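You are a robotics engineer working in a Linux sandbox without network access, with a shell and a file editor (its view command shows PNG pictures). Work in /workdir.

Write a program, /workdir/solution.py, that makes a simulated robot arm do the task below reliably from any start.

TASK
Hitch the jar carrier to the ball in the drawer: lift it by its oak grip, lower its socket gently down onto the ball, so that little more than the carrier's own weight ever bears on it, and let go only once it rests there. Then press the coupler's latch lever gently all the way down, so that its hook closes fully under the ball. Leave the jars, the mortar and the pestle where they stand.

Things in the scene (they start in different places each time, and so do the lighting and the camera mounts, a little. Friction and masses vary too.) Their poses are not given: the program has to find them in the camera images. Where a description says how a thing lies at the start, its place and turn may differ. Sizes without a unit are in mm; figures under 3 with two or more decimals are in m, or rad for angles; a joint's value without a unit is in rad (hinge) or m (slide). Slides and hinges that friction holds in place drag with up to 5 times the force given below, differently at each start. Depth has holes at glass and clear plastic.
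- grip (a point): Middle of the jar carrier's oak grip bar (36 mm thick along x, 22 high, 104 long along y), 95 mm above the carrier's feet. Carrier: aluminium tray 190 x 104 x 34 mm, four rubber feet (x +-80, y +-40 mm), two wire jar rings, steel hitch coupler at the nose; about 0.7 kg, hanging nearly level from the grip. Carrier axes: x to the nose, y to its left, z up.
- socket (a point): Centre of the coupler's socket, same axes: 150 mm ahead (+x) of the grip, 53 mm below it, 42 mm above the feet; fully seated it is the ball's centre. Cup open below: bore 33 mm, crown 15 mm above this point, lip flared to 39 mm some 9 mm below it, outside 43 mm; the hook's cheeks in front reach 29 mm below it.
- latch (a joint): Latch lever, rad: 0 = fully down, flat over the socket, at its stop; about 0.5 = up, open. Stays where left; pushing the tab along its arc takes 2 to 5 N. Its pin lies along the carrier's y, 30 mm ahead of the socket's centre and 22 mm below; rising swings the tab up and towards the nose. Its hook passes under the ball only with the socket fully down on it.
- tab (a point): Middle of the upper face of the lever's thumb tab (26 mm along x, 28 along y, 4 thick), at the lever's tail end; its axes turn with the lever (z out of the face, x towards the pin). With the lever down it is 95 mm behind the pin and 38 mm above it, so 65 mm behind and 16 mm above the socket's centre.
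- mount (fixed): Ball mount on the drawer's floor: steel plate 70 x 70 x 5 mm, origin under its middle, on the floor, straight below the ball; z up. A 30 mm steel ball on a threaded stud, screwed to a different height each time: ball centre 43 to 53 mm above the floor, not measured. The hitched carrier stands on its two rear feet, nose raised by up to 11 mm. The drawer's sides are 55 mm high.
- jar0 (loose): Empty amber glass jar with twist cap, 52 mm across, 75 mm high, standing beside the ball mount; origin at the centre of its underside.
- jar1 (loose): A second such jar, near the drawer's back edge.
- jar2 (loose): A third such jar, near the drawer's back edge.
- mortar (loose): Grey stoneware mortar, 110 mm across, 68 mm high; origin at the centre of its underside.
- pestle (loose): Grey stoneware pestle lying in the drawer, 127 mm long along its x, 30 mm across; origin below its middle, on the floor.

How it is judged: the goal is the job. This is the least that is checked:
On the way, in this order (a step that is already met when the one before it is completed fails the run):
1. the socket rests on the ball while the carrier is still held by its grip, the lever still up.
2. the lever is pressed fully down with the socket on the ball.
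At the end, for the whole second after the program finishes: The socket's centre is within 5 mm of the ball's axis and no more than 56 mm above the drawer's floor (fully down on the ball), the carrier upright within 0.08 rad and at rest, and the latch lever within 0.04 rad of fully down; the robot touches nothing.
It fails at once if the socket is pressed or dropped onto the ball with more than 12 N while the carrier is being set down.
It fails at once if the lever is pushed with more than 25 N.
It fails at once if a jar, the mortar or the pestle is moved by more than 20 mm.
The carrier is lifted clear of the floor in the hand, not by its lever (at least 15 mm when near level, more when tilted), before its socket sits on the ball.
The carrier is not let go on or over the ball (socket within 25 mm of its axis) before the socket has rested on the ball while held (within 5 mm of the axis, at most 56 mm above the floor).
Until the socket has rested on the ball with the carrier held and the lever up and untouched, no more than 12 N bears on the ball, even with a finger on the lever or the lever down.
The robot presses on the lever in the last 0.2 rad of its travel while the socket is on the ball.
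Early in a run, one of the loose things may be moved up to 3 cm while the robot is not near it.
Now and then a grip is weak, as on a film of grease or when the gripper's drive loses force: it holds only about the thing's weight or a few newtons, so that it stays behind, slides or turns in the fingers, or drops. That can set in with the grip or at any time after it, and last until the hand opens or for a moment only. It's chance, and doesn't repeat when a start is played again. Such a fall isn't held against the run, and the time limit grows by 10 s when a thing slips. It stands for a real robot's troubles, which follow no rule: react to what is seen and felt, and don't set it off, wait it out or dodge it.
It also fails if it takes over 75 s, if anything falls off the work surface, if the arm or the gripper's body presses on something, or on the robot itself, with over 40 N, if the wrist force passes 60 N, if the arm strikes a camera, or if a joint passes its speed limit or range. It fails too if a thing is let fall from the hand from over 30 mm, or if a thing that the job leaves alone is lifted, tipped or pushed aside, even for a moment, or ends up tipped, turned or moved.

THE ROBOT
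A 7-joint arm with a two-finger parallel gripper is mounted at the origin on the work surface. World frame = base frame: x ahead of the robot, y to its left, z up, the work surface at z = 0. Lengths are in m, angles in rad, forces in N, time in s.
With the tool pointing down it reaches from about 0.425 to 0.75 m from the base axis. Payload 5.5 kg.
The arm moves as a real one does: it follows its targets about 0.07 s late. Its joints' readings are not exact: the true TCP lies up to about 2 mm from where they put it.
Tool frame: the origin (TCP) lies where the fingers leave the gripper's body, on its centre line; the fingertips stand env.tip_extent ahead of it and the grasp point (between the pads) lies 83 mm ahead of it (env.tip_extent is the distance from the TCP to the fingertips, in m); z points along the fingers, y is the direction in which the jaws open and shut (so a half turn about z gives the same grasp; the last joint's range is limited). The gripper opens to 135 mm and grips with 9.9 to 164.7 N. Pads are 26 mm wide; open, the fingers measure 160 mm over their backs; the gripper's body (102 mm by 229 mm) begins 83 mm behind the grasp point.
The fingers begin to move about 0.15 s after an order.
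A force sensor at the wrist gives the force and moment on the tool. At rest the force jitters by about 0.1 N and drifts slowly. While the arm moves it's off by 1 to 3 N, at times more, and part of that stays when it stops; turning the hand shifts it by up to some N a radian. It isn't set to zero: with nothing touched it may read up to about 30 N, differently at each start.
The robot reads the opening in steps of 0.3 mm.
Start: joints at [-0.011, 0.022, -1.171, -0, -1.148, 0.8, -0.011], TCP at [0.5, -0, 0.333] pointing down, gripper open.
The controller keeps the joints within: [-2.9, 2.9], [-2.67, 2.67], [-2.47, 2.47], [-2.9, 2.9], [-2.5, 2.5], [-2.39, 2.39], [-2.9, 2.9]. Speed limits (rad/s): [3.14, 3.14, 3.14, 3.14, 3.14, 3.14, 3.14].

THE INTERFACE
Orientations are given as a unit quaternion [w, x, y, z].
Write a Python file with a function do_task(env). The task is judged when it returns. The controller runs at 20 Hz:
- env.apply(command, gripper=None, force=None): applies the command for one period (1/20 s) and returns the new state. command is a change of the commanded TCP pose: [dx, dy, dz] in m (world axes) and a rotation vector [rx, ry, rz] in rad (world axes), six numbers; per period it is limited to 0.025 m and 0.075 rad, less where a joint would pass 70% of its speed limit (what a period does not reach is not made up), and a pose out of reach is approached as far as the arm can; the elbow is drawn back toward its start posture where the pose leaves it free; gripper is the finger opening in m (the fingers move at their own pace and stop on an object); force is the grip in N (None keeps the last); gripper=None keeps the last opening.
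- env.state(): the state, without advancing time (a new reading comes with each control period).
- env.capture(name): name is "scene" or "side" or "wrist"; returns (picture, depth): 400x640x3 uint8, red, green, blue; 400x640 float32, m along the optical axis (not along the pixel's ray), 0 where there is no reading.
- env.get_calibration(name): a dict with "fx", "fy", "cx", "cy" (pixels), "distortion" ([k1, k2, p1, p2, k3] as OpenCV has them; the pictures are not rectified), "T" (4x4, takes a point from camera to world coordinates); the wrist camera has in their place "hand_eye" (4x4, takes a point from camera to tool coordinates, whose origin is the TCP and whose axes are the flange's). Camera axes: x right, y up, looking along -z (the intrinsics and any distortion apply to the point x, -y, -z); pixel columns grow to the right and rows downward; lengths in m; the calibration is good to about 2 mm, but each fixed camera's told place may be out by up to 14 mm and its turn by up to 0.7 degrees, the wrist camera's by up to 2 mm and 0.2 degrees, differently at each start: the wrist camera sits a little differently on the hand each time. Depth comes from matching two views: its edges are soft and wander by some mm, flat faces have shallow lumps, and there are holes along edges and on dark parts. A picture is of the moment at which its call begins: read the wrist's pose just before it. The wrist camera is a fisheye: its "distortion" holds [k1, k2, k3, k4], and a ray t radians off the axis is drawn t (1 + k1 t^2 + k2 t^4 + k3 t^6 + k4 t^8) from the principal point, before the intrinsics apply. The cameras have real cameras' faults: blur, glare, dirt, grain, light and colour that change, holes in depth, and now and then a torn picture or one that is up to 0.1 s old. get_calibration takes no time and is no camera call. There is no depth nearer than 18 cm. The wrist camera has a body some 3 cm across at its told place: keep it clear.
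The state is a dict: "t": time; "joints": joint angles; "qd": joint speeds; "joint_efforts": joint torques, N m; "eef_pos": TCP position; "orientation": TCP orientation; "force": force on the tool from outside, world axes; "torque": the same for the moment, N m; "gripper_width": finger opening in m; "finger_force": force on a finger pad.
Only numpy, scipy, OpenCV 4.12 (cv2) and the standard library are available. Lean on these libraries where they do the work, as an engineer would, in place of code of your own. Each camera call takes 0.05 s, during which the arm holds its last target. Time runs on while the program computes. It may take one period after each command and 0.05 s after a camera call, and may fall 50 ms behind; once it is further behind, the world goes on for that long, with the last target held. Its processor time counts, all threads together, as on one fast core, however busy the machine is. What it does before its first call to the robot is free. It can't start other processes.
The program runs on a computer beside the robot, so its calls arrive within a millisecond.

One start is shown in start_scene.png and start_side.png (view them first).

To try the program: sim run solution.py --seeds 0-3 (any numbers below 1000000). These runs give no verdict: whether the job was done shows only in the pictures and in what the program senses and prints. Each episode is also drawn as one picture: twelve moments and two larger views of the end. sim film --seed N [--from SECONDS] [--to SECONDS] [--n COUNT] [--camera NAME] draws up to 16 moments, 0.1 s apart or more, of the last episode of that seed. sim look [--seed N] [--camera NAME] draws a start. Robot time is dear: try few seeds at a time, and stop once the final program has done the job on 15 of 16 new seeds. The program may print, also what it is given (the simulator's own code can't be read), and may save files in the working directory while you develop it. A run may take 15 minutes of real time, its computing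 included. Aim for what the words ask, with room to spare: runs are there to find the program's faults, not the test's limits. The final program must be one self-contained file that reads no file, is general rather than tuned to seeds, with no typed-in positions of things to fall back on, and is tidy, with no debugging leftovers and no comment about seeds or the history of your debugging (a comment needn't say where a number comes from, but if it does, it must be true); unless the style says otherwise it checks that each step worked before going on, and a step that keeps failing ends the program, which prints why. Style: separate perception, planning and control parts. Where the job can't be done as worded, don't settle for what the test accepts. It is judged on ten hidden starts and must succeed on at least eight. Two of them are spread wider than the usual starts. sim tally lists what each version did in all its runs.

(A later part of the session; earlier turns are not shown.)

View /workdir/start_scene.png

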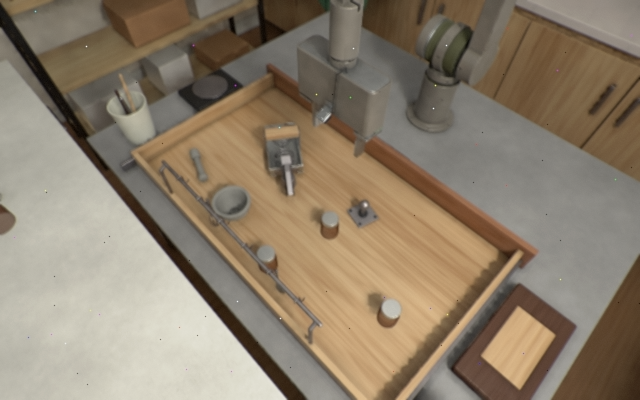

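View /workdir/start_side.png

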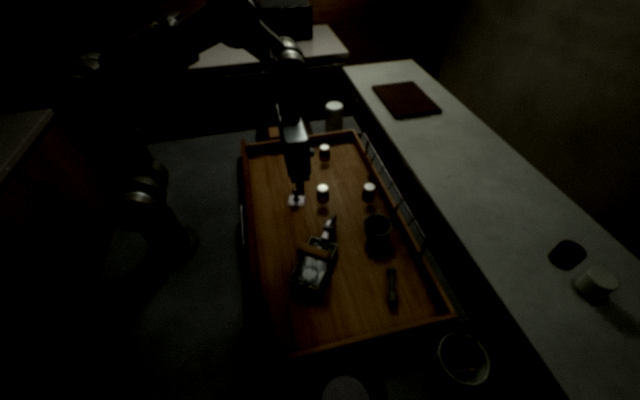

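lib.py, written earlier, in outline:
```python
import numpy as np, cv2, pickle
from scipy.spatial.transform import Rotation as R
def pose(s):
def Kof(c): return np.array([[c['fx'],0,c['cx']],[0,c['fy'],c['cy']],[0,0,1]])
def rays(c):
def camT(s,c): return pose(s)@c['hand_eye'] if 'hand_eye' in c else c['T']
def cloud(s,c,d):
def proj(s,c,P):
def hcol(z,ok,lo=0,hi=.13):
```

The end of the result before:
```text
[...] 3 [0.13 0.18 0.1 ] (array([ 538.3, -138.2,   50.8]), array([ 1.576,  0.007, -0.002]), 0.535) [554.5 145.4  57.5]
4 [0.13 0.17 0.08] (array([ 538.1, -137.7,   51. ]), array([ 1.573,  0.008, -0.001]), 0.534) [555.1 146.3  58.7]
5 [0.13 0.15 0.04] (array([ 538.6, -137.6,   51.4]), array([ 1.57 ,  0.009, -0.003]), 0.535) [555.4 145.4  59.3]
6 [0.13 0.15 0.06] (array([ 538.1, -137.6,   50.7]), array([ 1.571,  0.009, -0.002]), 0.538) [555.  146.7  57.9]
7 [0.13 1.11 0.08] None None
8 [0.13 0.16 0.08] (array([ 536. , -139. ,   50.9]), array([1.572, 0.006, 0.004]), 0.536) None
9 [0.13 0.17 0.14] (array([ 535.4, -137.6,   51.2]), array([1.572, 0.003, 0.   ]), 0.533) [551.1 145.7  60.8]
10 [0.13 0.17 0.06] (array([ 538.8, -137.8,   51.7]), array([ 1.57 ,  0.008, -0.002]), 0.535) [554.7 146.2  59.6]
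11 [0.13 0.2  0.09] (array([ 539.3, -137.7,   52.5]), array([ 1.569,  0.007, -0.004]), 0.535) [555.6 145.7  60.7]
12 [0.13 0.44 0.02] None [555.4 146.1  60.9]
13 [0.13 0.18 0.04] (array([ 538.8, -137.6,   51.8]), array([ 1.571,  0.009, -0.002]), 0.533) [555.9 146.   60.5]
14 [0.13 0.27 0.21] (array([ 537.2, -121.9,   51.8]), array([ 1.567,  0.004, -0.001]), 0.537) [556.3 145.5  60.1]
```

```bash
cd /workdir; cat > part2.py <<'E'


# ----------------------------------------------------------------------------
# Planning
# ----------------------------------------------------------------------------

HAND_DOWN = make_pose(rotvec=(0, np.pi, 0))
REACH = (0.44, 0.73)
GRASP_DEPTH = 79 * MM   # from the TCP to the middle of the grip
STAND_OFF = 0.10        # from the socket to the ball where the carrier waits behind it
LOW_CARRY = 0.025       # height of the feet over a free floor


@dataclass
class Route:
    heading: float  # of the hitched carrier
    lift: float     # height of the feet on the way to the stand-off


def survey_poses():
    """Hand poses from which the wrist camera covers the arm's working area."""
    return [moved(HAND_DOWN, (0.65, y, 0.34)) for y in (0.14, -0.14)]


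def hand_in_carrier(heading):
    """The grasp on the grip: of the two possible ones, that with the lesser turn of the wrist."""
    side = 1 if np.sin(heading) > -0.3 else -1
    grasp = make_pose(GRASP_DEPTH * UP)
    grasp[:3, :3] = [[0, side, 0], [side, 0, 0], [0, 0, -1]]
    return grasp


def viewing_pose(carrier):
    """A hand pose clear of the carrier from which the fingers hide none of it."""
    heading = heading_of(carrier.pose)
    hand = make_pose(from_frame(carrier.pose, np.array([0.06, 0, 0])), heading * UP)
    hand = hand @ hand_in_carrier(heading) @ make_pose((-0.05, 0, -0.07))
    radius = np.linalg.norm(hand[:2, 3])
    hand[:2, 3] *= np.clip(radius, *REACH) / radius
    return hand


def pose_with_socket_at(point, heading, nose_down=0.0):
    return make_pose(point, heading * UP) @ make_pose(rotvec=(0, nose_down, 0)) @ make_pose(-SOCKET)


def stand_off_pose(ball, heading, feet_z):
    pose = pose_with_socket_at(ball, heading) @ make_pose((-STAND_OFF, 0, 0))
    pose[2, 3] = feet_z + GRIP_HEIGHT
    return pose


def outline_distance(pose, points):
    """Horizontal distance from points to the outline of a level carrier."""
    x, y, _ = to_frame(make_pose(pose[:3, 3], heading_of(pose) * UP), points).T
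    return np.minimum(box_distance((x, y), (-0.095, 0.098), (-0.055, 0.055)),
                      box_distance((x, y), (0.095, 0.213), (-0.022, 0.022)))


def plan_route(carrier, ball, obstacles):
    """The hitch heading with room around the carrier, a free way there and little turning."""
    best, best_cost = None, np.inf
    for turn in np.radians(np.arange(-90, 91, 5)):
        heading = heading_of(carrier.pose) + turn
        hitched = pose_with_socket_at(ball, heading)
        waiting = stand_off_pose(ball, heading, obstacles.floor)
        radii = [np.linalg.norm(pose[:2, 3]) for pose in (hitched, waiting)]
        spare_reach = min(min(radii) - REACH[0], REACH[1] - max(radii))
        if spare_reach < 0:
            continue
        room = min(outline_distance(pose, obstacles.points).min() for pose in (hitched, waiting))
        if room < 0.01:
            continue
        shift, rotation = difference(carrier.pose, waiting)
        way = [moved(carrier.pose, s * shift, s * rotation) for s in np.linspace(0, 1, 12)]
        points = np.vstack([obstacles.points, ball])
        heights = np.r_[obstacles.heights, ball[2] + BALL_RADIUS - obstacles.floor]
        gaps = np.min([outline_distance(pose, points) for pose in way], axis=0)
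        gaps[-1] -= BALL_RADIUS
        lift = LOW_CARRY + heights[gaps < 0.018].max(initial=0.0)
        cost = 0.02 * abs(turn) + 0.5 * lift - min(room, 0.06) - 0.5 * min(spare_reach, 0.04)
        if cost < best_cost:
            best, best_cost = Route(heading, lift), cost
    if best is None:
        raise StepFailed("there is no free place within reach for the hitched carrier")
    return best


def pressing_pose(carrier, angle, tip_extent):
    """The hand pose that puts the closed fingertips on the tab with the lever at this angle."""
    tip = from_frame(lever_frame(angle), TAB_TAIL) + [6 * MM, 0, 0]
    hand = hand_in_carrier(heading_of(carrier.pose))
    hand[:3, 3] = tip + tip_extent * UP
    return carrier.pose @ hand


# ----------------------------------------------------------------------------
# Control
# ----------------------------------------------------------------------------

PERIOD = 0.05


class Arm:
    """Cartesian moves, the gripper and the force sensor."""

    def __init__(self, env):
        self.env = env
        self.target = self.pose

    @property
    def pose(self):
        state = self.env.state()
        w, x, y, z = state["orientation"]
        return make_pose(state["eef_pos"], Rotation.from_quat([x, y, z, w]).as_rotvec())

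    @property
    def opening(self):
        return self.env.state()["gripper_width"]

    def reading(self):
        """The sensor's force in tool axes, in which its offset is nearly constant."""
        return self.env.state()["force"] @ self.pose[:3, :3]

    def tare(self, periods=4):
        readings = []
        for _ in range(periods):
            self.wait(1)
            readings.append(self.reading())
        return np.mean(readings, axis=0)

    def force(self, zero):
        """The force on the tool in world axes, counted from a tare."""
        return self.pose[:3, :3] @ (self.reading() - zero)

    def wait(self, periods):
        for _ in range(periods):
            self.env.apply(np.zeros(6))

    def step_to(self, pose):
        self.env.apply(np.concatenate(difference(self.target, pose)))
        self.target = pose

    def move(self, goal, speed=0.2, turn_speed=0.6, until=None):
        """A smooth straight move at these mean speeds. True if `until` ended it early."""
        start = self.target
        shift, turn = difference(start, goal)
        duration = max(np.linalg.norm(shift) / speed, np.linalg.norm(turn) / turn_speed, 0.4)
        for u in np.linspace(0, 1, int(np.ceil(duration / PERIOD)) + 1)[1:]:
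            share = u ** 3 * (10 - 15 * u + 6 * u ** 2)
            self.step_to(moved(start, share * shift, share * turn))
            if until is not None and until():
                return True
        return False

    def settle(self):
        """Let the arm come to rest in free space and trim away what it is off its target."""
        for _ in range(4):
            self.wait(4)
            shift, turn = difference(self.pose, self.target)
            if np.linalg.norm(shift) < 1.5 * MM and np.linalg.norm(turn) < 0.008:
                return
            self.env.apply(np.r_[shift, turn])
        raise StepFailed("the arm does not reach its target")

    def order_fingers(self, opening, force=None):
        self.env.apply(np.zeros(6), gripper=opening, force=force)

    def set_fingers(self, opening, force=None):
        """Move the fingers and wait until they have stopped."""
        self.order_fingers(opening, force)
        self.wait(4)
        for _ in range(20):
            before = self.opening
            self.wait(3)
            if abs(self.opening - before) < 0.5 * MM:
                return
E
cat > exp.py <<'E'

def do_task(env):
    np.set_printoptions(suppress=True,precision=4,linewidth=170)
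    cam=WristCamera(env); arm=Arm(env)
    def look(): return cam.cloud(arm.pose)
    def pc(n,k): print(n,round(env.state()['t'],2),k and (k.socket*1e3,Rotation.from_matrix(k.pose[:3,:3]).as_euler('ZYX'),k.lever))
    cl=None
    for p in survey_poses():
        arm.move(p,.25); arm.settle(); c=look(); cl=c if cl is None else cl+c
    k=find_carrier(c); ball=find_ball(cl); pc('survey',k); print(ball)
    arm.order_fingers(.075); arm.move(viewing_pose(k)); arm.settle(); c2=look(); k=find_carrier(c2); pc('close',k)
    route=plan_route(k,ball,find_obstacles(c2,k,ball)); print(route); floor=c2.floor
    g=make_pose(k.pose[:3,3],heading_of(k.pose)*UP)@hand_in_carrier(heading_of(k.pose))
    arm.move(moved(g,.05*UP)); arm.move(g,.08); arm.settle(); z0=arm.tare(); env.mark('grip')
    arm.set_fingers(0,50); print(arm.opening,arm.force(z0))
    arm.move(moved(g,route.lift*UP),.05); arm.settle(); print('w',arm.force(z0))
    def held(H):
        c=look(); k=fit_carrier(c,Carrier(arm.pose@np.linalg.inv(H),.5)); pc('held',k); H=np.linalg.inv(k.pose)@arm.pose
        print('  in tool',to_frame(arm.pose,k.socket)*1e3,'ball',fit_ball(c,ball)); return c,k,H
    c,k,H=held(hand_in_carrier(heading_of(k.pose)))
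    arm.move(stand_off_pose(ball,route.heading,floor+route.lift)@H,.12); arm.settle()
    c,k,H=held(H); ball=fit_ball(c,ball)
    hov=pose_with_socket_at(ball+.056*UP,route.heading,.02)
    arm.move(moved(hov,-STAND_OFF*hov[:3,0])@H,.1); arm.move(hov@H,.1); arm.settle(); c,k,H=held(H)
    arm.move(moved(hov,-.028*UP)@H,.03); arm.settle(); z=arm.tare(); env.mark('descend')
    for i in range(200):
        f=arm.force(z); e=from_frame(arm.pose@np.linalg.inv(H),SOCKET)-ball
        if f[2]>3 or e[2]<-.006: break
        v=.012 if e[2]>.006 else .004
        arm.step_to(moved(arm.target,np.r_[np.sign(f[:2])*np.maximum(abs(f[:2])-.7,0)*.002,-v]*PERIOD))
    print('err',e*1e3,f); env.mark('stop'); arm.wait(10); c,k,H=held(H); env.mark('tail')
    piv=k.socket; T0=arm.target; ax=k.pose[:3,1]
    for i in range(80):
        arm.step_to(make_pose(piv,-ax*.0012*i)@make_pose(-piv)@T0)
        if arm.force(z)[2]>6.5: break
    env.mark('stop'); arm.wait(6); c,k,H=held(H); env.mark('open')
    arm.set_fingers(.07); arm.move(moved(arm.target,.06*UP),.1); arm.order_fingers(0,20)
    arm.move(viewing_pose(k)); arm.settle(); k=fit_carrier(look(),k); pc('free',k)
    p=pressing_pose(k,k.lever+.05,env.tip_extent); arm.move(moved(p,.02*UP)); arm.move(p,.05); arm.settle(); z=arm.tare(); env.mark('press')
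    a=k.lever+.05
    while a>-.08:
        a-=.01 if a>.06 else .002; arm.step_to(pressing_pose(k,a,env.tip_extent))
        if np.linalg.norm(arm.force(z))>16: break
    print('a',a); env.mark('stop'); arm.wait(5); env.mark('up'); arm.move(moved(arm.target,.08*UP),.1)
    arm.move(viewing_pose(k)); arm.settle(); k=fit_carrier(look(),Carrier(k.pose,0.)); pc('end',k)
E
cat > wrap.py <<'E'

_inner=do_task
def do_task(env):
    import pickle
    class W:
        tip_extent=env.tip_extent
        def __init__(s): s.log=[];s.shots=[];s.marks=[]
        def mark(s,n): s.marks.append((n,len(s.log)))
        def state(s): return env.state()
        def get_calibration(s,n): return env.get_calibration(n)
        def apply(s,c,gripper=None,force=None):
            r=env.apply(c,gripper=gripper,force=force); s.log.append((np.array(c),r)); return r
        def capture(s,n):
            st=env.state(); r=env.capture(n); s.shots.append((st,r)); return r
    w=W(); key='%d'%abs(env.state()['force'][0]*1e4); print('key',key)
    try: _inner(w)
    finally: pickle.dump((env.get_calibration('wrist'),w.shots,w.log,w.marks),open(f'data/r_{key}.pkl','wb'))
E
cat part1.py part2.py exp.py wrap.py > dev.py; sim run dev.py --seeds 0
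cat > tr.py <<'E'
from lib import *
import sys,glob,os
np.set_printoptions(suppress=True,precision=2,linewidth=190,floatmode='fixed',sign=' ')
f=max(glob.glob('data/r_*'),key=os.path.getmtime) if sys.argv[1]=='-' else f'data/r_{sys.argv[1]}.pkl'
c,sh,log,marks=pickle.load(open(f,'rb')); st=int(sys.argv[2]); cum=np.cumsum([l[0] for l in log],0)
for (n,i),(_,j) in zip(marks,marks[1:]+[('',len(log))]):
    if n in('grip','descend','press') or n==marks[0][0]: i0=max(i-1,0); s0=log[i0][1]
    if n not in sys.argv[3:]: continue
    print(n)
    for k in range(i,j,st):
        s=log[k][1]; print('%.2f'%s['t'],(cum[k]-cum[i0])[:3]*1e3,(s['eef_pos']-s0['eef_pos'])*1e3,s['force']-s0['force'],(s['torque']-s0['torque'])*10,'%.1f %.1f'%(s['gripper_width']*1e3,s['finger_force']))
E
python3 tr.py - 2 descend stop tail press
```

```text
seed 0: stopped at 7.61 s: the program stopped with an error, or used up its computing time (7.61 s, 0.26 s of it while the program computed)
  peaks (forces smoothed over 0.04 s; joint_speed as a share of its limit): {'wrist_N': 9.59, 'joint_speed': 0.36}
  printed:
    Traceback (most recent call last):
      File "/workdir/dev.py", line 563, in do_task
        try: _inner(w)
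             ~~~~~~^^^
      File "/workdir/dev.py", line 518, in do_task
        arm.move(moved(g,route.lift*UP),.05); arm.settle(); print('w',arm.force(z0))
                                              ~~~~~~~~~~^^
      File "/workdir/dev.py", line 489, in settle
        raise StepFailed("the arm does not reach its target")
    program.StepFailed: the arm does not reach its target
    key 54867
    survey 2.88 (array([ 536.6938, -121.1712,   50.8582]), array([ 1.5695,  0.0078, -0.0042]), np.float64(0.5388017496224742))
    [0.5556 0.1459 0.06  ]
    close 4.01 (array([ 538.1599, -137.7244,   50.7194]), array([ 1.5736,  0.0082, -0.0027]), np.float64(0.5345428657501482))
    Route(heading=np.float64(1.2245566092159992), lift=np.float64(0.025))
    0.035686999999999997 [ 1.8539  0.5768 -2.6299]
seed 0 drawn, picture: /workdir/pics/film_3_0.png
1 run
```

```bash
cd /workdir; sed -i "s/,s\['force'\]-s0/,R.from_matrix(pose(s)[:3,:3]@pose(s0)[:3,:3].T).as_rotvec()*1e3,s['force']-s0/" tr.py; python3 tr.py - 1 grip
```

```text
grip
5.61 [ 0.00  0.00  0.00] [ 0.03 -0.02 -0.12] [ 0.01  0.02  0.00] [-0.06  0.12  0.02] [ 0.01  0.02 -0.03] 75.0 0.0
5.66 [ 0.00  0.00  0.00] [ 0.07 -0.04 -0.21] [ 0.00  0.01  0.00] [ 0.02  0.05 -0.16] [ 0.01  0.02 -0.14] 75.0 0.0
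5.71 [ 0.00  0.00  0.00] [ 0.10 -0.05 -0.29] [-0.01 -0.02  0.00] [ 0.01 -0.14 -0.09] [-0.02 -0.18 -0.05] 75.0 0.0
5.76 [ 0.00  0.00  0.00] [ 0.14 -0.08 -0.36] [-0.04 -0.07 -0.00] [ 0.00 -0.07 -0.15] [-0.04 -0.12 -0.11] 70.5 0.0
5.81 [ 0.00  0.00  0.00] [ 0.18 -0.10 -0.42] [-0.07 -0.12 -0.00] [-0.00  0.21 -0.22] [ 0.05 -0.10 -0.08] 62.4 0.0
5.86 [ 0.00  0.00  0.00] [ 0.21 -0.12 -0.47] [-0.11 -0.19 -0.00] [-0.01  0.13 -0.14] [ 0.06 -0.09 -0.04] 53.1 0.0
5.91 [ 0.00  0.00  0.00] [ 0.25 -0.14 -0.51] [-0.15 -0.26  0.00] [-0.03  0.08 -0.19] [-0.09 -0.16  0.02] 43.3 0.0
5.96 [ 0.00  0.00  0.00] [ 0.32 -0.13 -0.56] [-0.11 -0.38  0.04] [ 0.27 -1.27 -1.64] [-2.50  2.28  0.25] 35.7 50.0
6.01 [ 0.00  0.00  0.00] [ 0.30 -0.12 -0.55] [-0.07 -0.37  0.01] [ 1.63  1.16 -3.04] [ 3.67 -4.52  0.38] 35.7 50.0
6.06 [ 0.00  0.00  0.00] [ 0.31 -0.10 -0.56] [-0.07 -0.37  0.04] [ 1.79  0.74 -2.54] [ 1.31 -4.20  0.38] 35.7 50.0
6.11 [ 0.00  0.00  0.00] [ 0.31 -0.10 -0.56] [-0.07 -0.37  0.04] [ 1.71  0.59 -2.69] [ 1.08 -3.97  0.39] 35.7 50.0
6.16 [ 0.00  0.00  0.21] [ 0.29 -0.09 -0.57] [-0.16 -0.53  0.04] [ 1.72  0.84  2.27] [ 1.79 -4.06  0.44] 35.7 50.0
6.21 [ 0.00  0.00  1.45] [ 0.24 -0.08 -0.52] [-0.17 -0.51  0.04] [ 2.04 -0.85 -5.14] [-2.13 -5.27  0.53] 35.7 50.0
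6.26 [ 0.00  0.00  4.08] [-0.04  0.08 -0.13] [ 0.19  0.12  0.01] [-1.09  0.62 -9.96] [ 1.72  1.38  0.02] 35.7 50.0
6.31 [ 0.00  0.00  7.94] [ 0.39 -0.16  1.51] [-0.51 -1.14  0.01] [ -1.73   0.76 -10.10] [ 2.05  2.32  0.01] 35.7 50.0
6.36 [  0.00   0.00  12.50] [ 1.58 -0.81  4.66] [-2.12 -4.08  0.01] [ 1.16 -0.53 -9.55] [-0.81 -2.67 -0.01] 35.7 50.0
6.41 [  0.00   0.00  17.06] [ 1.88 -0.98  8.79] [-2.05 -3.95  0.01] [ 0.75 -0.46 -8.71] [-0.73 -1.91 -0.02] 35.7 50.0
6.46 [  0.00   0.00  20.92] [ 1.40 -0.72 12.99] [-0.76 -1.58  0.01] [-0.17  0.00 -8.30] [ 0.20 -0.09 -0.08] 35.7 50.0
6.51 [  0.00   0.00  23.55] [ 0.87 -0.44 16.70] [ 0.47  0.68  0.01] [-1.36 -0.07 -7.77] [ 0.53  0.49 -0.06] 35.7 50.0
6.56 [  0.00   0.00  24.79] [ 0.64 -0.31 19.50] [ 1.12  1.87  0.01] [-0.99 -0.40 -7.47] [ 0.40  0.23 -0.11] 35.7 50.0
6.61 [  0.00   0.00  25.00] [ 0.59 -0.28 21.15] [ 1.36  2.31  0.02] [-0.13  0.17 -7.53] [ 0.14 -0.45 -0.01] 35.7 50.0
6.66 [  0.00   0.00  25.00] [ 0.53 -0.25 21.78] [ 1.51  2.59  0.02] [ 0.26  0.33 -7.96] [ 0.15 -0.59 -0.03] 35.7 50.0
6.71 [  0.00   0.00  25.00] [ 0.39 -0.17 21.88] [ 1.75  3.02  0.02] [ 0.10  0.41 -8.45] [ 0.32 -0.56 -0.13] 35.7 50.0
6.76 [  0.00   0.00  25.00] [ 0.23 -0.08 22.23] [ 1.76  3.03  0.01] [-0.28  0.28 -8.49] [ 0.04 -0.40 -0.13] 35.7 50.0
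6.81 [  0.00   0.00  25.00] [ 0.17 -0.05 22.82] [ 1.46  2.50  0.01] [-0.21  0.09 -8.69] [ 0.23 -0.22 -0.01] 35.7 50.0
6.86 [-0.07  0.23 27.00] [ 0.14 -0.03 23.52] [ 1.06  1.74  0.02] [ 0.03  0.21 -9.58] [ 0.27 -0.42 -0.08] 35.7 50.0
6.91 [-0.07  0.23 27.00] [-0.02  0.06 24.90] [ 0.41  0.57  0.02] [-0.95  0.92 -8.12] [ 0.96  0.76 -0.03] 35.7 50.0
6.96 [-0.07  0.23 27.00] [  0.01   0.04  26.16] [-0.26 -0.66  0.02] [-0.48  0.17 -7.63] [ 0.28 -0.07 -0.00] 35.7 50.0
7.01 [-0.07  0.23 27.00] [ 0.13 -0.03 26.79] [-0.74 -1.55  0.02] [-0.11 -0.00 -8.09] [ 0.18 -0.59 -0.03] 35.7 50.0
7.06 [-0.07  0.23 27.00] [ 0.14 -0.03 27.02] [-0.90 -1.83  0.02] [-0.16  0.08 -8.49] [ 0.16 -0.31 -0.07] 35.7 50.0
7.11 [-0.11  0.45 24.80] [ 0.11 -0.01 27.03] [-0.86 -1.77  0.02] [-0.39  0.29 -9.02] [ 0.27 -0.10  0.01] 35.7 50.0
7.16 [-0.11  0.45 24.80] [ 0.12 -0.02 27.04] [-0.89 -1.82  0.01] [ 0.10  0.08 -8.39] [-0.32 -0.82 -0.01] 35.7 50.0
7.21 [-0.11  0.45 24.80] [ 0.12 -0.02 27.04] [-0.89 -1.81  0.02] [-0.18  0.06 -8.58] [-0.04 -0.30 -0.03] 35.7 50.0
7.26 [-0.11  0.45 24.80] [ 0.11 -0.02 27.04] [-0.87 -1.78  0.02] [-0.39  0.24 -8.81] [ 0.34  0.21 -0.07] 35.7 50.0
7.31 [-0.11  0.45 24.80] [ 0.11 -0.02 27.04] [-0.87 -1.78  0.01] [-0.10  0.25 -8.79] [ 0.32  0.05 -0.11] 35.7 50.0
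7.36 [-0.12  0.65 22.58] [ 0.11 -0.02 27.04] [-0.88 -1.79  0.02] [ 0.00  0.14 -8.68] [ 0.18 -0.33 -0.11] 35.7 50.0
7.41 [-0.12  0.65 22.58] [ 0.11 -0.02 27.04] [-0.88 -1.80  0.01] [-0.22  0.15 -8.62] [ 0.36 -0.25 -0.08] 35.7 50.0
7.46 [-0.12  0.65 22.58] [ 0.11 -0.02 27.04] [-0.87 -1.79  0.02] [-0.24  0.22 -8.65] [ 0.43 -0.05 -0.09] 35.7 50.0
7.51 [-0.12  0.65 22.58] [ 0.11 -0.02 27.04] [-0.88 -1.79  0.01] [-0.16  0.30 -8.82] [ 0.33 -0.04 -0.05] 35.7 50.0
7.56 [-0.12  0.65 22.58] [  0.07   0.01  26.64] [-0.55 -1.19  0.02] [-0.16  0.59 -8.64] [ 0.91  0.22  0.05] 35.7 50.0
7.61 [-0.09  0.83 20.77] [  0.03   0.03  25.88] [ 0.01 -0.16  0.02] [ 0.58  0.02 -7.64] [-0.42 -1.62  0.01] 35.7 50.0
```

```bash
cd /workdir; python3 - <<'E'
s=open('part2.py').read()
a=s.index('    def settle'); b=s.index('    def order_fingers')
s=s[:a]+'''    def settle(self):
        """Wait until the arm has come to rest at its target."""
        self.wait(2)
        for _ in range(10):
            before = self.pose
            self.wait(2)
            error = np.linalg.norm(difference(self.pose, self.target)[0])
            if np.linalg.norm(difference(before, self.pose)[0]) < 0.25 * MM and error < 2 * MM:
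                return
        if error > 8 * MM:
            raise StepFailed("the arm does not reach its target")

'''+s[b:]
open('part2.py','w').write(s)
E
cat part1.py part2.py exp.py wrap.py > dev.py; sim run dev.py --seeds 0;python3 tr.py - 2 descend stop tail press
```

```text
seed 0: ran (30.46 s, 0.71 s of it while the program computed)
  peaks (forces smoothed over 0.04 s; joint_speed as a share of its limit): {'wrist_N': 17.27, 'joint_speed': 0.36}
  printed:
    key 54867
    survey 2.89 (array([ 536.6938, -121.1712,   50.8582]), array([ 1.5695,  0.0078, -0.0042]), np.float64(0.5388017496224742))
    [0.5556 0.1459 0.06  ]
    close 4.33 (array([ 538.2948, -137.8699,   50.8133]), array([ 1.5707,  0.0086, -0.0031]), np.float64(0.5366667875328347))
    Route(heading=np.float64(1.2216298008656261), lift=np.float64(0.025))
    0.035686999999999997 [ 1.5733 -0.5596 -6.5702]
    w [ 0.3742  0.1872 -8.5954]
    held 7.97 (array([ 538.3895, -138.2455,   76.4528]), array([ 1.5693,  0.008 , -0.0026]), np.float64(0.5362586285561378))
      in tool [ -0.057  149.1731 132.9575] ball [0.5549 0.1462 0.0572]
    held 10.22 (array([521.2205,  52.5599,  76.8942]), array([ 1.2237, -0.0002, -0.0027]), np.float64(0.5348000528131949))
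      in tool [  0.0603 149.2513 132.7559] ball [0.5548 0.145  0.0594]
    held 12.2 (array([554.9592, 144.6529, 115.7959]), array([1.2212, 0.0205, 0.0006]), np.float64(0.5353464203111041))
      in tool [  0.1878 149.1559 132.8262] ball [0.5555 0.1447 0.0606]
    err [0.534  0.1564 0.1912] [-0.1088 -0.4967  3.0933]
    held 17.77 (array([555.4697, 145.3656,  59.8079]), array([ 1.2225,  0.0164, -0.0028]), np.float64(0.5875052613446492))
      in tool [  0.1914 149.3577 132.306 ] ball None
    held 18.37 (array([555.7062, 145.2169,  59.7139]), array([ 1.2225,  0.0142, -0.002 ]), np.float64(0.5352219307750806))
      in tool [  0.3179 149.8321 132.0068] ball None
    free 21.02 (array([555.9631, 144.8634,  59.7579]), array([ 1.221 , -0.0321, -0.004 ]), np.float64(0.5349286046353733))
    a -0.015071395364627073
    end 29.07 (array([555.8457, 143.8404,  59.4739]), array([ 1.2193, -0.0313, -0.0038]), np.float64(-0.00728100780915266))
seed 0 drawn, picture: /workdir/pics/film_4_0.png
1 run
descend
13.80 [ 0.00  0.00 -0.60] [-0.02 -0.00 -0.04] [-0.00  0.03 -0.00] [ 0.99 -0.27  1.01] [-0.00 -1.88 -0.06] 35.7 50.0
13.90 [ 0.02  0.00 -1.80] [-0.10 -0.00 -1.15] [-0.00  0.20  0.03] [-0.20  0.14  0.11] [ 0.11  0.04 -0.12] 35.7 50.0
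14.00 [ 0.02  0.00 -3.00] [ 0.18 -0.00 -2.25] [-0.00 -0.77  0.05] [ 0.20  0.39  0.31] [ 0.17 -0.25 -0.03] 35.7 50.0
14.10 [ 0.02  0.00 -4.20] [ 0.06 -0.00 -3.35] [-0.00 -0.61  0.08] [-0.02  0.31  0.33] [ 0.06  0.14 -0.01] 35.7 50.0
14.20 [ 0.02  0.00 -5.40] [ 0.08 -0.00 -4.42] [-0.01 -0.81  0.10] [ 0.29  0.17 -0.04] [ 0.04 -0.04  0.01] 35.7 50.0
14.30 [ 0.02  0.00 -6.60] [ 0.10 -0.00 -5.49] [-0.01 -1.05  0.14] [ 0.26  0.20  0.03] [ 0.03  0.03 -0.08] 35.7 50.0
14.40 [ 0.02  0.00 -7.80] [ 0.11 -0.01 -6.57] [-0.01 -1.25  0.04] [ 0.52 -0.36 -0.11] [-0.10 -0.11  0.25] 35.7 50.0
14.50 [ 0.02  0.00 -9.00] [ 0.14 -0.01 -7.72] [-0.02 -1.34 -0.60] [ 0.88  0.14  0.53] [-0.06 -0.61 -0.04] 35.7 50.0
14.60 [  0.02   0.00 -10.20] [ 0.05 -0.01 -9.35] [-0.03 -0.49 -0.58] [ 0.33  0.01 -0.27] [-0.11  0.12 -0.02] 35.7 50.0
14.70 [  0.02   0.00 -11.40] [  0.03  -0.01 -10.61] [-0.03 -0.33 -0.55] [ 0.48 -0.03 -0.39] [ 0.06 -0.11 -0.03] 35.7 50.0
14.80 [  0.02   0.00 -12.60] [  0.07  -0.01 -11.75] [-0.04 -0.49 -0.52] [ 0.45 -0.08 -0.16] [ 0.12 -0.10  0.03] 35.7 50.0
14.90 [  0.02   0.00 -13.80] [  0.07  -0.01 -12.90] [-0.04 -0.56 -0.50] [ 0.36 -0.25 -0.22] [-0.08 -0.08 -0.04] 35.7 50.0
15.00 [  0.02   0.00 -15.00] [  0.07  -0.01 -14.07] [-0.04 -0.62 -0.48] [ 0.29 -0.09 -0.32] [-0.01 -0.02  0.05] 35.7 50.0
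15.10 [  0.02   0.00 -16.20] [  0.07  -0.01 -15.25] [-0.04 -0.66 -0.44] [ 0.34  0.23  0.22] [-0.06 -0.01 -0.07] 35.7 50.0
15.20 [  0.02   0.00 -17.40] [  0.07  -0.01 -16.45] [-0.05 -0.67 -0.42] [ 0.25 -0.29  0.09] [-0.02  0.01 -0.02] 35.7 50.0
15.30 [  0.02   0.00 -18.60] [  0.07  -0.01 -17.64] [-0.05 -0.69 -0.39] [ 0.39 -0.26 -0.13] [-0.10 -0.07  0.01] 35.7 50.0
15.40 [  0.02   0.00 -19.80] [  0.07  -0.01 -18.84] [-0.05 -0.69 -0.36] [ 0.34 -0.24 -0.08] [-0.00  0.04 -0.01] 35.7 50.0
15.50 [  0.02   0.00 -21.00] [  0.07  -0.01 -20.03] [-0.06 -0.69 -0.34] [ 0.31 -0.30 -0.01] [ 0.01  0.09  0.08] 35.7 50.0
15.60 [  0.02   0.00 -22.20] [  0.08  -0.01 -21.23] [-0.06 -0.69 -0.31] [ 0.60 -0.50 -0.09] [-0.12 -0.10 -0.02] 35.7 50.0
15.70 [  0.04   0.00 -23.40] [  0.07  -0.01 -22.44] [-0.06 -0.68 -0.28] [ 0.76  0.10 -0.04] [-0.03 -0.24  0.03] 35.7 50.0
15.80 [  0.06   0.00 -23.80] [  0.08  -0.01 -23.35] [-0.06 -0.63 -0.26] [ 0.66  0.24 -0.47] [ 0.11 -0.12 -0.06] 35.7 50.0
15.90 [  0.06   0.00 -24.20] [  0.10  -0.01 -23.74] [-0.06 -0.66 -0.25] [ 0.58  0.18 -0.25] [ 0.05 -0.14 -0.11] 35.7 50.0
16.00 [  0.06   0.00 -24.60] [  0.12  -0.01 -24.11] [-0.06 -0.73 -0.25] [ 0.54  0.29 -0.10] [ 0.08 -0.05 -0.05] 35.7 50.0
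16.10 [  0.06   0.00 -25.00] [  0.12  -0.01 -24.51] [-0.06 -0.71 -0.24] [ 0.69  0.32 -0.09] [ 0.06 -0.15 -0.06] 35.7 50.0
16.20 [  0.06   0.00 -25.40] [  0.12  -0.01 -24.91] [-0.06 -0.71 -0.23] [ 0.50  0.09 -0.34] [ 0.03 -0.13  0.02] 35.7 50.0
16.30 [  0.06   0.00 -25.80] [  0.11  -0.01 -25.32] [-0.07 -0.70 -0.22] [ 0.49  0.04 -0.18] [ 0.08 -0.07  0.00] 35.7 50.0
16.40 [  0.06   0.00 -26.20] [  0.11  -0.01 -25.72] [-0.07 -0.70 -0.21] [ 0.04 -0.01 -0.04] [-0.00 -0.03  0.03] 35.7 50.0
16.50 [  0.06   0.00 -26.60] [  0.11  -0.01 -26.12] [-0.07 -0.69 -0.20] [ 0.50  0.24 -0.22] [ 0.09 -0.09 -0.04] 35.7 50.0
16.60 [  0.06   0.00 -27.00] [  0.11  -0.01 -26.52] [-0.07 -0.69 -0.19] [ 0.46  0.13 -0.03] [ 0.02 -0.09 -0.02] 35.7 50.0
16.70 [  0.06   0.00 -27.40] [  0.11  -0.01 -26.92] [-0.07 -0.69 -0.18] [ 0.29  0.32 -0.23] [ 0.16 -0.00 -0.02] 35.7 50.0
16.80 [  0.06   0.00 -27.80] [  0.11  -0.01 -27.32] [-0.07 -0.69 -0.17] [ 0.51  0.24 -0.26] [ 0.11 -0.00 -0.01] 35.7 50.0
16.90 [  0.06   0.00 -28.20] [  0.11  -0.01 -27.72] [-0.07 -0.69 -0.17] [ 0.74  0.17 -0.18] [ 0.05 -0.20 -0.01] 35.7 50.0
17.00 [  0.06   0.00 -28.60] [  0.16  -0.01 -28.01] [-0.06 -0.87 -0.14] [ 0.14 -0.37  1.97] [ 2.28  0.00  0.44] 35.7 50.0
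stop
17.10 [  0.06   0.00 -28.80] [  0.24  -0.01 -28.24] [-0.06 -1.12 -0.11] [-0.08 -0.30  3.98] [ 4.39  0.06  0.85] 35.7 50.0
17.20 [  0.06   0.00 -28.80] [  0.25  -0.01 -28.29] [-0.06 -1.16 -0.10] [-0.26 -0.64  4.53] [ 4.69  0.04  0.81] 35.7 50.0
17.30 [  0.06   0.00 -28.80] [  0.24  -0.01 -28.33] [-0.06 -1.14 -0.11] [-0.40 -0.76  4.82] [ 4.92 -0.11  0.83] 35.7 50.0
17.40 [  0.06   0.00 -28.80] [  0.24  -0.01 -28.36] [-0.06 -1.12 -0.12] [-0.45 -0.87  5.25] [ 5.03 -0.31  0.79] 35.7 50.0
17.50 [  0.06   0.00 -28.80] [  0.23  -0.01 -28.39] [-0.06 -1.10 -0.12] [-0.41 -1.05  5.46] [ 5.21 -0.46  0.77] 35.7 50.0
tail
17.82 [  0.06   0.00 -28.80] [  0.21  -0.01 -28.44] [-0.06 -1.05 -0.13] [-0.37 -1.17  5.97] [ 5.64 -1.02  0.42] 35.7 50.0
stop
17.92 [  0.01  -0.15 -28.98] [  0.15  -0.16 -28.66] [ 0.01 -0.88 -0.47] [ 0.68  1.93  7.16] [15.75 -4.10  0.60] 35.7 50.0
18.02 [  0.01  -0.15 -28.98] [  0.14  -0.29 -28.74] [ 0.02 -0.84 -0.72] [ 0.34  1.77  8.17] [16.74 -3.88  0.98] 35.7 50.0
18.12 [  0.01  -0.15 -28.98] [  0.37  -0.41 -28.82] [ 0.03 -1.59  0.53] [-0.56  1.94  8.67] [17.55 -0.84  2.69] 35.7 50.0
press
22.47 [-0.30 -0.83 -0.72] [ 0.04  0.01 -0.05] [ 0.03 -0.19 -0.01] [ 0.86  0.12  0.53] [ 0.04 -1.17 -0.05] 0.6 0.0
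22.57 [-0.90 -2.48 -2.20] [-0.46 -0.42 -1.24] [ 0.09 -0.55  0.58] [ 0.08  0.00  0.17] [ 0.17  0.00  0.01] 0.6 0.0
22.67 [-1.48 -4.10 -3.71] [-0.85 -2.12 -2.78] [ 0.08 -0.95  1.23] [ 0.04 -0.25 -0.13] [-0.01 -0.04  0.02] 0.6 0.0
22.77 [-2.06 -5.69 -5.25] [-0.89 -3.87 -4.01] [ 0.38 -2.35  1.15] [ 0.26  5.12  7.81] [13.40 -0.13  0.04] 0.6 3.8
22.87 [-2.62 -7.25 -6.83] [-1.23 -5.44 -4.98] [ 0.48 -3.18  1.15] [-0.94  6.63  7.45] [ 15.70   3.82   0.03] 0.6 3.6
22.97 [-3.17 -8.79 -8.44] [-1.74 -7.00 -6.54] [ 0.43 -3.24  1.17] [-2.25  5.64  7.53] [ 15.27   5.17   0.12] 0.6 3.7
23.07 [ -3.71 -10.29 -10.08] [-2.26 -8.53 -8.16] [ 0.38 -3.23  1.16] [-2.69  5.46  8.21] [ 14.98   6.39   0.20] 0.6 3.8
23.17 [ -4.24 -11.76 -11.75] [ -2.77 -10.04  -9.81] [ 0.33 -3.22  1.14] [-2.92  5.90  7.62] [ 15.00   7.21   0.05] 0.6 3.8
23.27 [ -4.76 -13.20 -13.46] [ -3.27 -11.52 -11.50] [ 0.27 -3.20  1.12] [-3.36  5.74  7.95] [ 14.81   8.14   0.07] 0.6 3.9
23.37 [ -5.26 -14.60 -15.19] [ -3.78 -12.97 -13.22] [ 0.22 -3.16  1.11] [-3.09  5.91  8.24] [ 14.64   8.67   0.11] 0.6 3.9
23.47 [ -5.76 -15.98 -16.96] [ -4.28 -14.39 -14.97] [ 0.16 -3.10  1.10] [-3.48  5.35  8.13] [ 14.61   9.07   0.14] 0.6 3.9
23.57 [ -6.24 -17.32 -18.75] [ -4.79 -15.78 -16.76] [ 0.10 -3.03  1.08] [-3.02  5.41  7.92] [ 14.44   9.26   0.09] 0.6 3.9
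23.67 [ -6.71 -18.62 -20.57] [ -5.30 -17.14 -18.58] [ 0.05 -2.92  1.07] [-4.22  5.33  7.86] [ 14.29   9.55   0.03] 0.6 3.9
23.77 [ -7.16 -19.89 -22.42] [ -5.80 -18.46 -20.43] [-0.01 -2.82  1.07] [-3.67  5.70  8.17] [ 14.56   9.45   0.13] 0.6 3.9
23.87 [ -7.61 -21.13 -24.30] [ -6.29 -19.74 -22.31] [-0.07 -2.72  1.06] [-3.50  5.53  7.74] [ 14.57   9.08   0.14] 0.6 3.8
23.97 [ -8.04 -22.33 -26.20] [ -6.77 -20.99 -24.21] [-0.12 -2.62  1.06] [-3.17  5.57  7.37] [ 14.64   8.58   0.16] 0.6 3.8
24.07 [ -8.46 -23.50 -28.12] [ -7.25 -22.21 -26.14] [-0.18 -2.52  1.06] [-3.02  5.82  6.97] [ 14.83   7.80   0.23] 0.6 3.7
24.17 [ -8.86 -24.63 -30.07] [ -7.72 -23.38 -28.09] [-0.22 -2.43  1.07] [-2.46  5.72  7.51] [ 14.97   6.85   0.19] 0.6 3.6
24.27 [ -9.25 -25.72 -32.05] [ -8.18 -24.52 -30.06] [-0.27 -2.34  1.07] [-1.69  5.69  7.44] [ 15.20   5.64   0.07] 0.6 3.6
24.37 [ -9.63 -26.77 -34.05] [ -8.63 -25.62 -32.06] [-0.32 -2.25  1.08] [-1.55  5.72  7.46] [ 15.31   4.31   0.05] 0.6 3.5
24.47 [ -9.99 -27.79 -36.06] [ -9.08 -26.69 -34.07] [-0.36 -2.16  1.09] [-1.42  5.69  7.34] [ 15.57   3.07   0.12] 0.6 3.4
24.57 [-10.34 -28.77 -38.10] [ -9.51 -27.72 -36.11] [-0.41 -2.06  1.09] [-0.28  6.55  7.17] [ 16.14   1.27   0.08] 0.6 3.3
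24.67 [-10.67 -29.71 -40.17] [ -9.95 -28.70 -38.15] [-0.45 -1.95  1.12] [-0.11  6.61  6.93] [16.39 -0.51  0.05] 0.6 3.3
24.77 [-10.99 -30.61 -42.25] [-10.27 -29.63 -40.20] [-0.47 -2.03  1.12] [-0.56  6.21  6.81] [ 16.28   0.43   0.03] 0.6 3.3
24.87 [-11.30 -31.48 -44.34] [-10.60 -30.53 -42.29] [-0.51 -1.92  1.12] [-0.15  6.36  6.71] [ 16.61   0.24   0.07] 0.6 3.3
24.97 [-11.59 -32.30 -46.46] [-10.91 -31.39 -44.40] [-0.54 -1.88  1.12] [-0.23  6.43  7.00] [16.60  0.36 -0.07] 0.6 3.4
25.07 [-11.87 -33.08 -48.60] [-11.21 -32.20 -46.53] [-0.57 -1.84  1.13] [ 0.22  6.38  6.80] [ 16.77   0.36   0.05] 0.6 3.4
25.17 [-11.92 -33.23 -49.02] [-11.42 -32.76 -48.06] [-0.60 -1.74  1.08] [ 0.14  6.30  6.66] [ 16.72   0.22   0.03] 0.6 3.4
25.27 [-11.97 -33.38 -49.45] [-11.48 -32.94 -48.57] [-0.61 -1.70  1.09] [ 0.00  6.08  6.71] [16.62  0.49 -0.07] 0.6 3.4
25.37 [-12.03 -33.53 -49.88] [-11.53 -33.09 -49.01] [-0.62 -1.66  1.11] [-0.11  6.28  7.01] [ 16.40   0.40   0.04] 0.6 3.4
25.47 [-12.08 -33.68 -50.31] [-11.58 -33.24 -49.46] [-0.63 -1.62  1.11] [ 0.14  6.27  7.01] [16.30  0.39 -0.04] 0.6 3.5
25.57 [-12.13 -33.82 -50.75] [-11.64 -33.39 -49.91] [-0.64 -1.58  1.11] [ 0.06  5.98  6.97] [ 16.25   0.43   0.01] 0.6 3.5
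25.67 [-12.18 -33.97 -51.18] [-11.69 -33.54 -50.35] [-0.65 -1.55  1.11] [-0.03  6.07  7.41] [ 16.13   0.37   0.05] 0.6 3.5
25.77 [-12.23 -34.11 -51.61] [-11.75 -33.69 -50.80] [-0.66 -1.52  1.10] [ 0.01  6.12  7.71] [16.07  0.56 -0.04] 0.6 3.5
25.87 [-12.28 -34.25 -52.04] [-11.80 -33.84 -51.24] [-0.67 -1.50  1.10] [-0.12  6.08  7.51] [ 16.10   0.56   0.05] 0.6 3.5
25.97 [-12.33 -34.39 -52.48] [-11.85 -33.98 -51.69] [-0.68 -1.47  1.10] [-0.15  5.95  7.77] [ 15.99   0.52   0.10] 0.6 3.5
26.07 [-12.38 -34.53 -52.91] [-11.90 -34.12 -52.12] [-0.68 -1.46  1.10] [-0.07  5.95  7.91] [ 16.09   0.51   0.10] 0.6 3.5
26.17 [-12.42 -34.66 -53.35] [-11.95 -34.26 -52.57] [-0.69 -1.43  1.10] [-0.06  5.93  7.56] [ 15.90   0.53   0.10] 0.6 3.5
26.27 [-12.47 -34.80 -53.78] [-12.00 -34.40 -53.00] [-0.70 -1.43  1.10] [-0.16  5.86  7.43] [ 16.01   0.58   0.10] 0.6 3.5
26.37 [-12.52 -34.93 -54.22] [-12.05 -34.54 -53.44] [-0.70 -1.41  1.10] [-0.19  5.61  7.45] [ 15.91   0.66   0.14] 0.6 3.6
26.47 [-12.56 -35.06 -54.65] [-12.10 -34.67 -53.87] [-0.70 -1.40  1.09] [-0.11  5.64  7.74] [ 15.94   0.73   0.16] 0.6 3.7
26.57 [-12.61 -35.19 -55.09] [-12.14 -34.82 -54.28] [-0.72 -1.39  1.09] [-0.47  5.44  8.23] [ 16.04   0.99   0.16] 0.6 4.0
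26.67 [-12.65 -35.31 -55.53] [-12.19 -34.96 -54.68] [-0.72 -1.39  1.13] [-0.60  5.47  8.61] [ 16.08   1.18   0.45] 0.6 4.2
26.77 [-12.70 -35.44 -55.97] [-12.17 -35.04 -54.92] [-0.69 -1.52  1.23] [-1.39  6.01 13.29] [ 18.73   3.10   0.61] 0.6 6.6
stop
26.87 [-12.72 -35.50 -56.19] [-12.15 -35.09 -55.07] [-0.66 -1.66  1.37] [-1.92  6.49 15.90] [ 20.46   4.40   0.79] 0.6 8.2
26.97 [-12.72 -35.50 -56.19] [-12.21 -35.10 -55.01] [-0.64 -1.99  1.39] [-1.64  6.61 12.00] [ 20.00   3.54   0.60] 0.6 5.9
27.07 [-12.72 -35.50 -56.19] [-12.22 -35.10 -55.01] [-0.63 -2.05  1.39] [-1.39  6.59 11.78] [ 20.07   2.96   0.59] 0.6 5.8
```

View /workdir/pics/film_4_0.png

```bash
cd /workdir; python3 tr.py - 1 tail open | head -14; python3 -c "
from lib import *
c,sh,log,m=pickle.load(open('data/r_54867.pkl','rb'));rows=[]
for i in (12,15,18,24,27):
    s,(im,d)=sh[i];P=cloud(s,c,d); rows.append(np.hstack([im[...,::-1],hcol(P[...,2],d>0,0,.18)])[:310])
cv2.imwrite('m.png',np.vstack(rows))"
```

View /workdir/m.png

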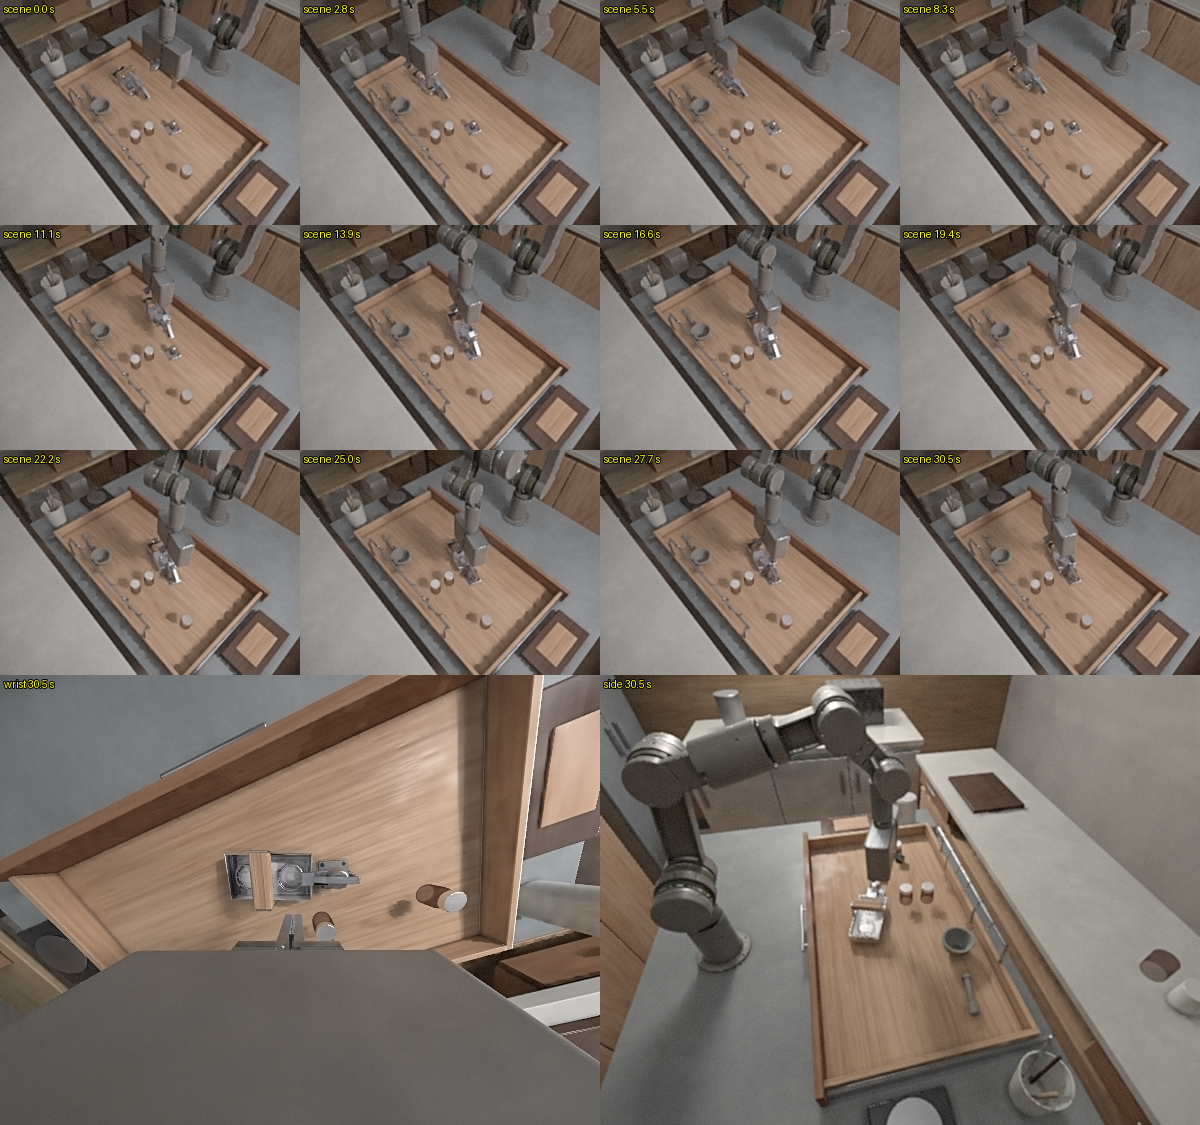

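```text
tail
17.82 [  0.06   0.00 -28.80] [  0.21  -0.01 -28.44] [-0.06 -1.05 -0.13] [-0.37 -1.17  5.97] [ 5.64 -1.02  0.42] 35.7 50.0
17.87 [  0.01  -0.15 -28.98] [  0.19  -0.01 -28.49] [-0.06 -1.01 -0.14] [-0.01 -1.27  6.66] [ 5.89 -1.87  0.31] 35.7 50.0
open
18.42 [  0.01  -0.15 -28.98] [  0.35  -0.71 -28.87] [ 0.04 -1.54 -0.11] [ 0.12  1.95  9.09] [18.71 -3.26  1.59] 35.7 50.0
18.47 [  0.01  -0.15 -28.98] [  0.35  -0.73 -28.87] [ 0.05 -1.53 -0.16] [ 0.26  2.20  9.03] [19.63 -3.56  1.62] 35.7 50.0
18.52 [  0.01  -0.15 -28.98] [  0.34  -0.76 -28.88] [ 0.04 -1.51 -0.22] [ 0.23  1.81  9.39] [18.71 -3.49  1.56] 35.7 50.0
18.57 [  0.01  -0.15 -28.98] [  0.20  -0.95 -29.01] [-0.11 -1.13 -0.54] [-0.74 -1.98  7.10] [-3.64  1.97  0.02] 40.2 0.5
18.62 [  0.01  -0.15 -28.98] [  0.20  -0.99 -29.05] [-0.07 -1.15 -0.65] [ 0.71 -0.05  8.07] [-0.36 -0.01  0.14] 48.3 0.0
18.67 [  0.01  -0.15 -28.98] [  0.19  -1.02 -29.05] [-0.07 -1.13 -0.72] [ 0.42 -0.07  8.02] [-0.26  0.25 -0.02] 57.6 0.0
18.72 [  0.01  -0.15 -28.98] [  0.20  -1.04 -29.05] [-0.07 -1.13 -0.76] [ 0.51 -0.05  8.13] [-0.39  0.18  0.00] 65.5 0.0
18.77 [  0.01  -0.15 -28.98] [  0.20  -1.06 -29.05] [-0.07 -1.13 -0.78] [ 0.47 -0.04  7.99] [-0.42  0.28  0.00] 68.6 0.0
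18.82 [  0.01  -0.15 -28.98] [  0.20  -1.06 -29.05] [-0.07 -1.13 -0.79] [ 0.48  0.06  8.04] [-0.41  0.21 -0.11] 69.4 0.0
18.87 [  0.01  -0.15 -28.98] [  0.20  -1.06 -29.05] [-0.07 -1.14 -0.80] [ 0.62 -0.05  8.07] [-0.39  0.29  0.06] 69.7 0.0
```

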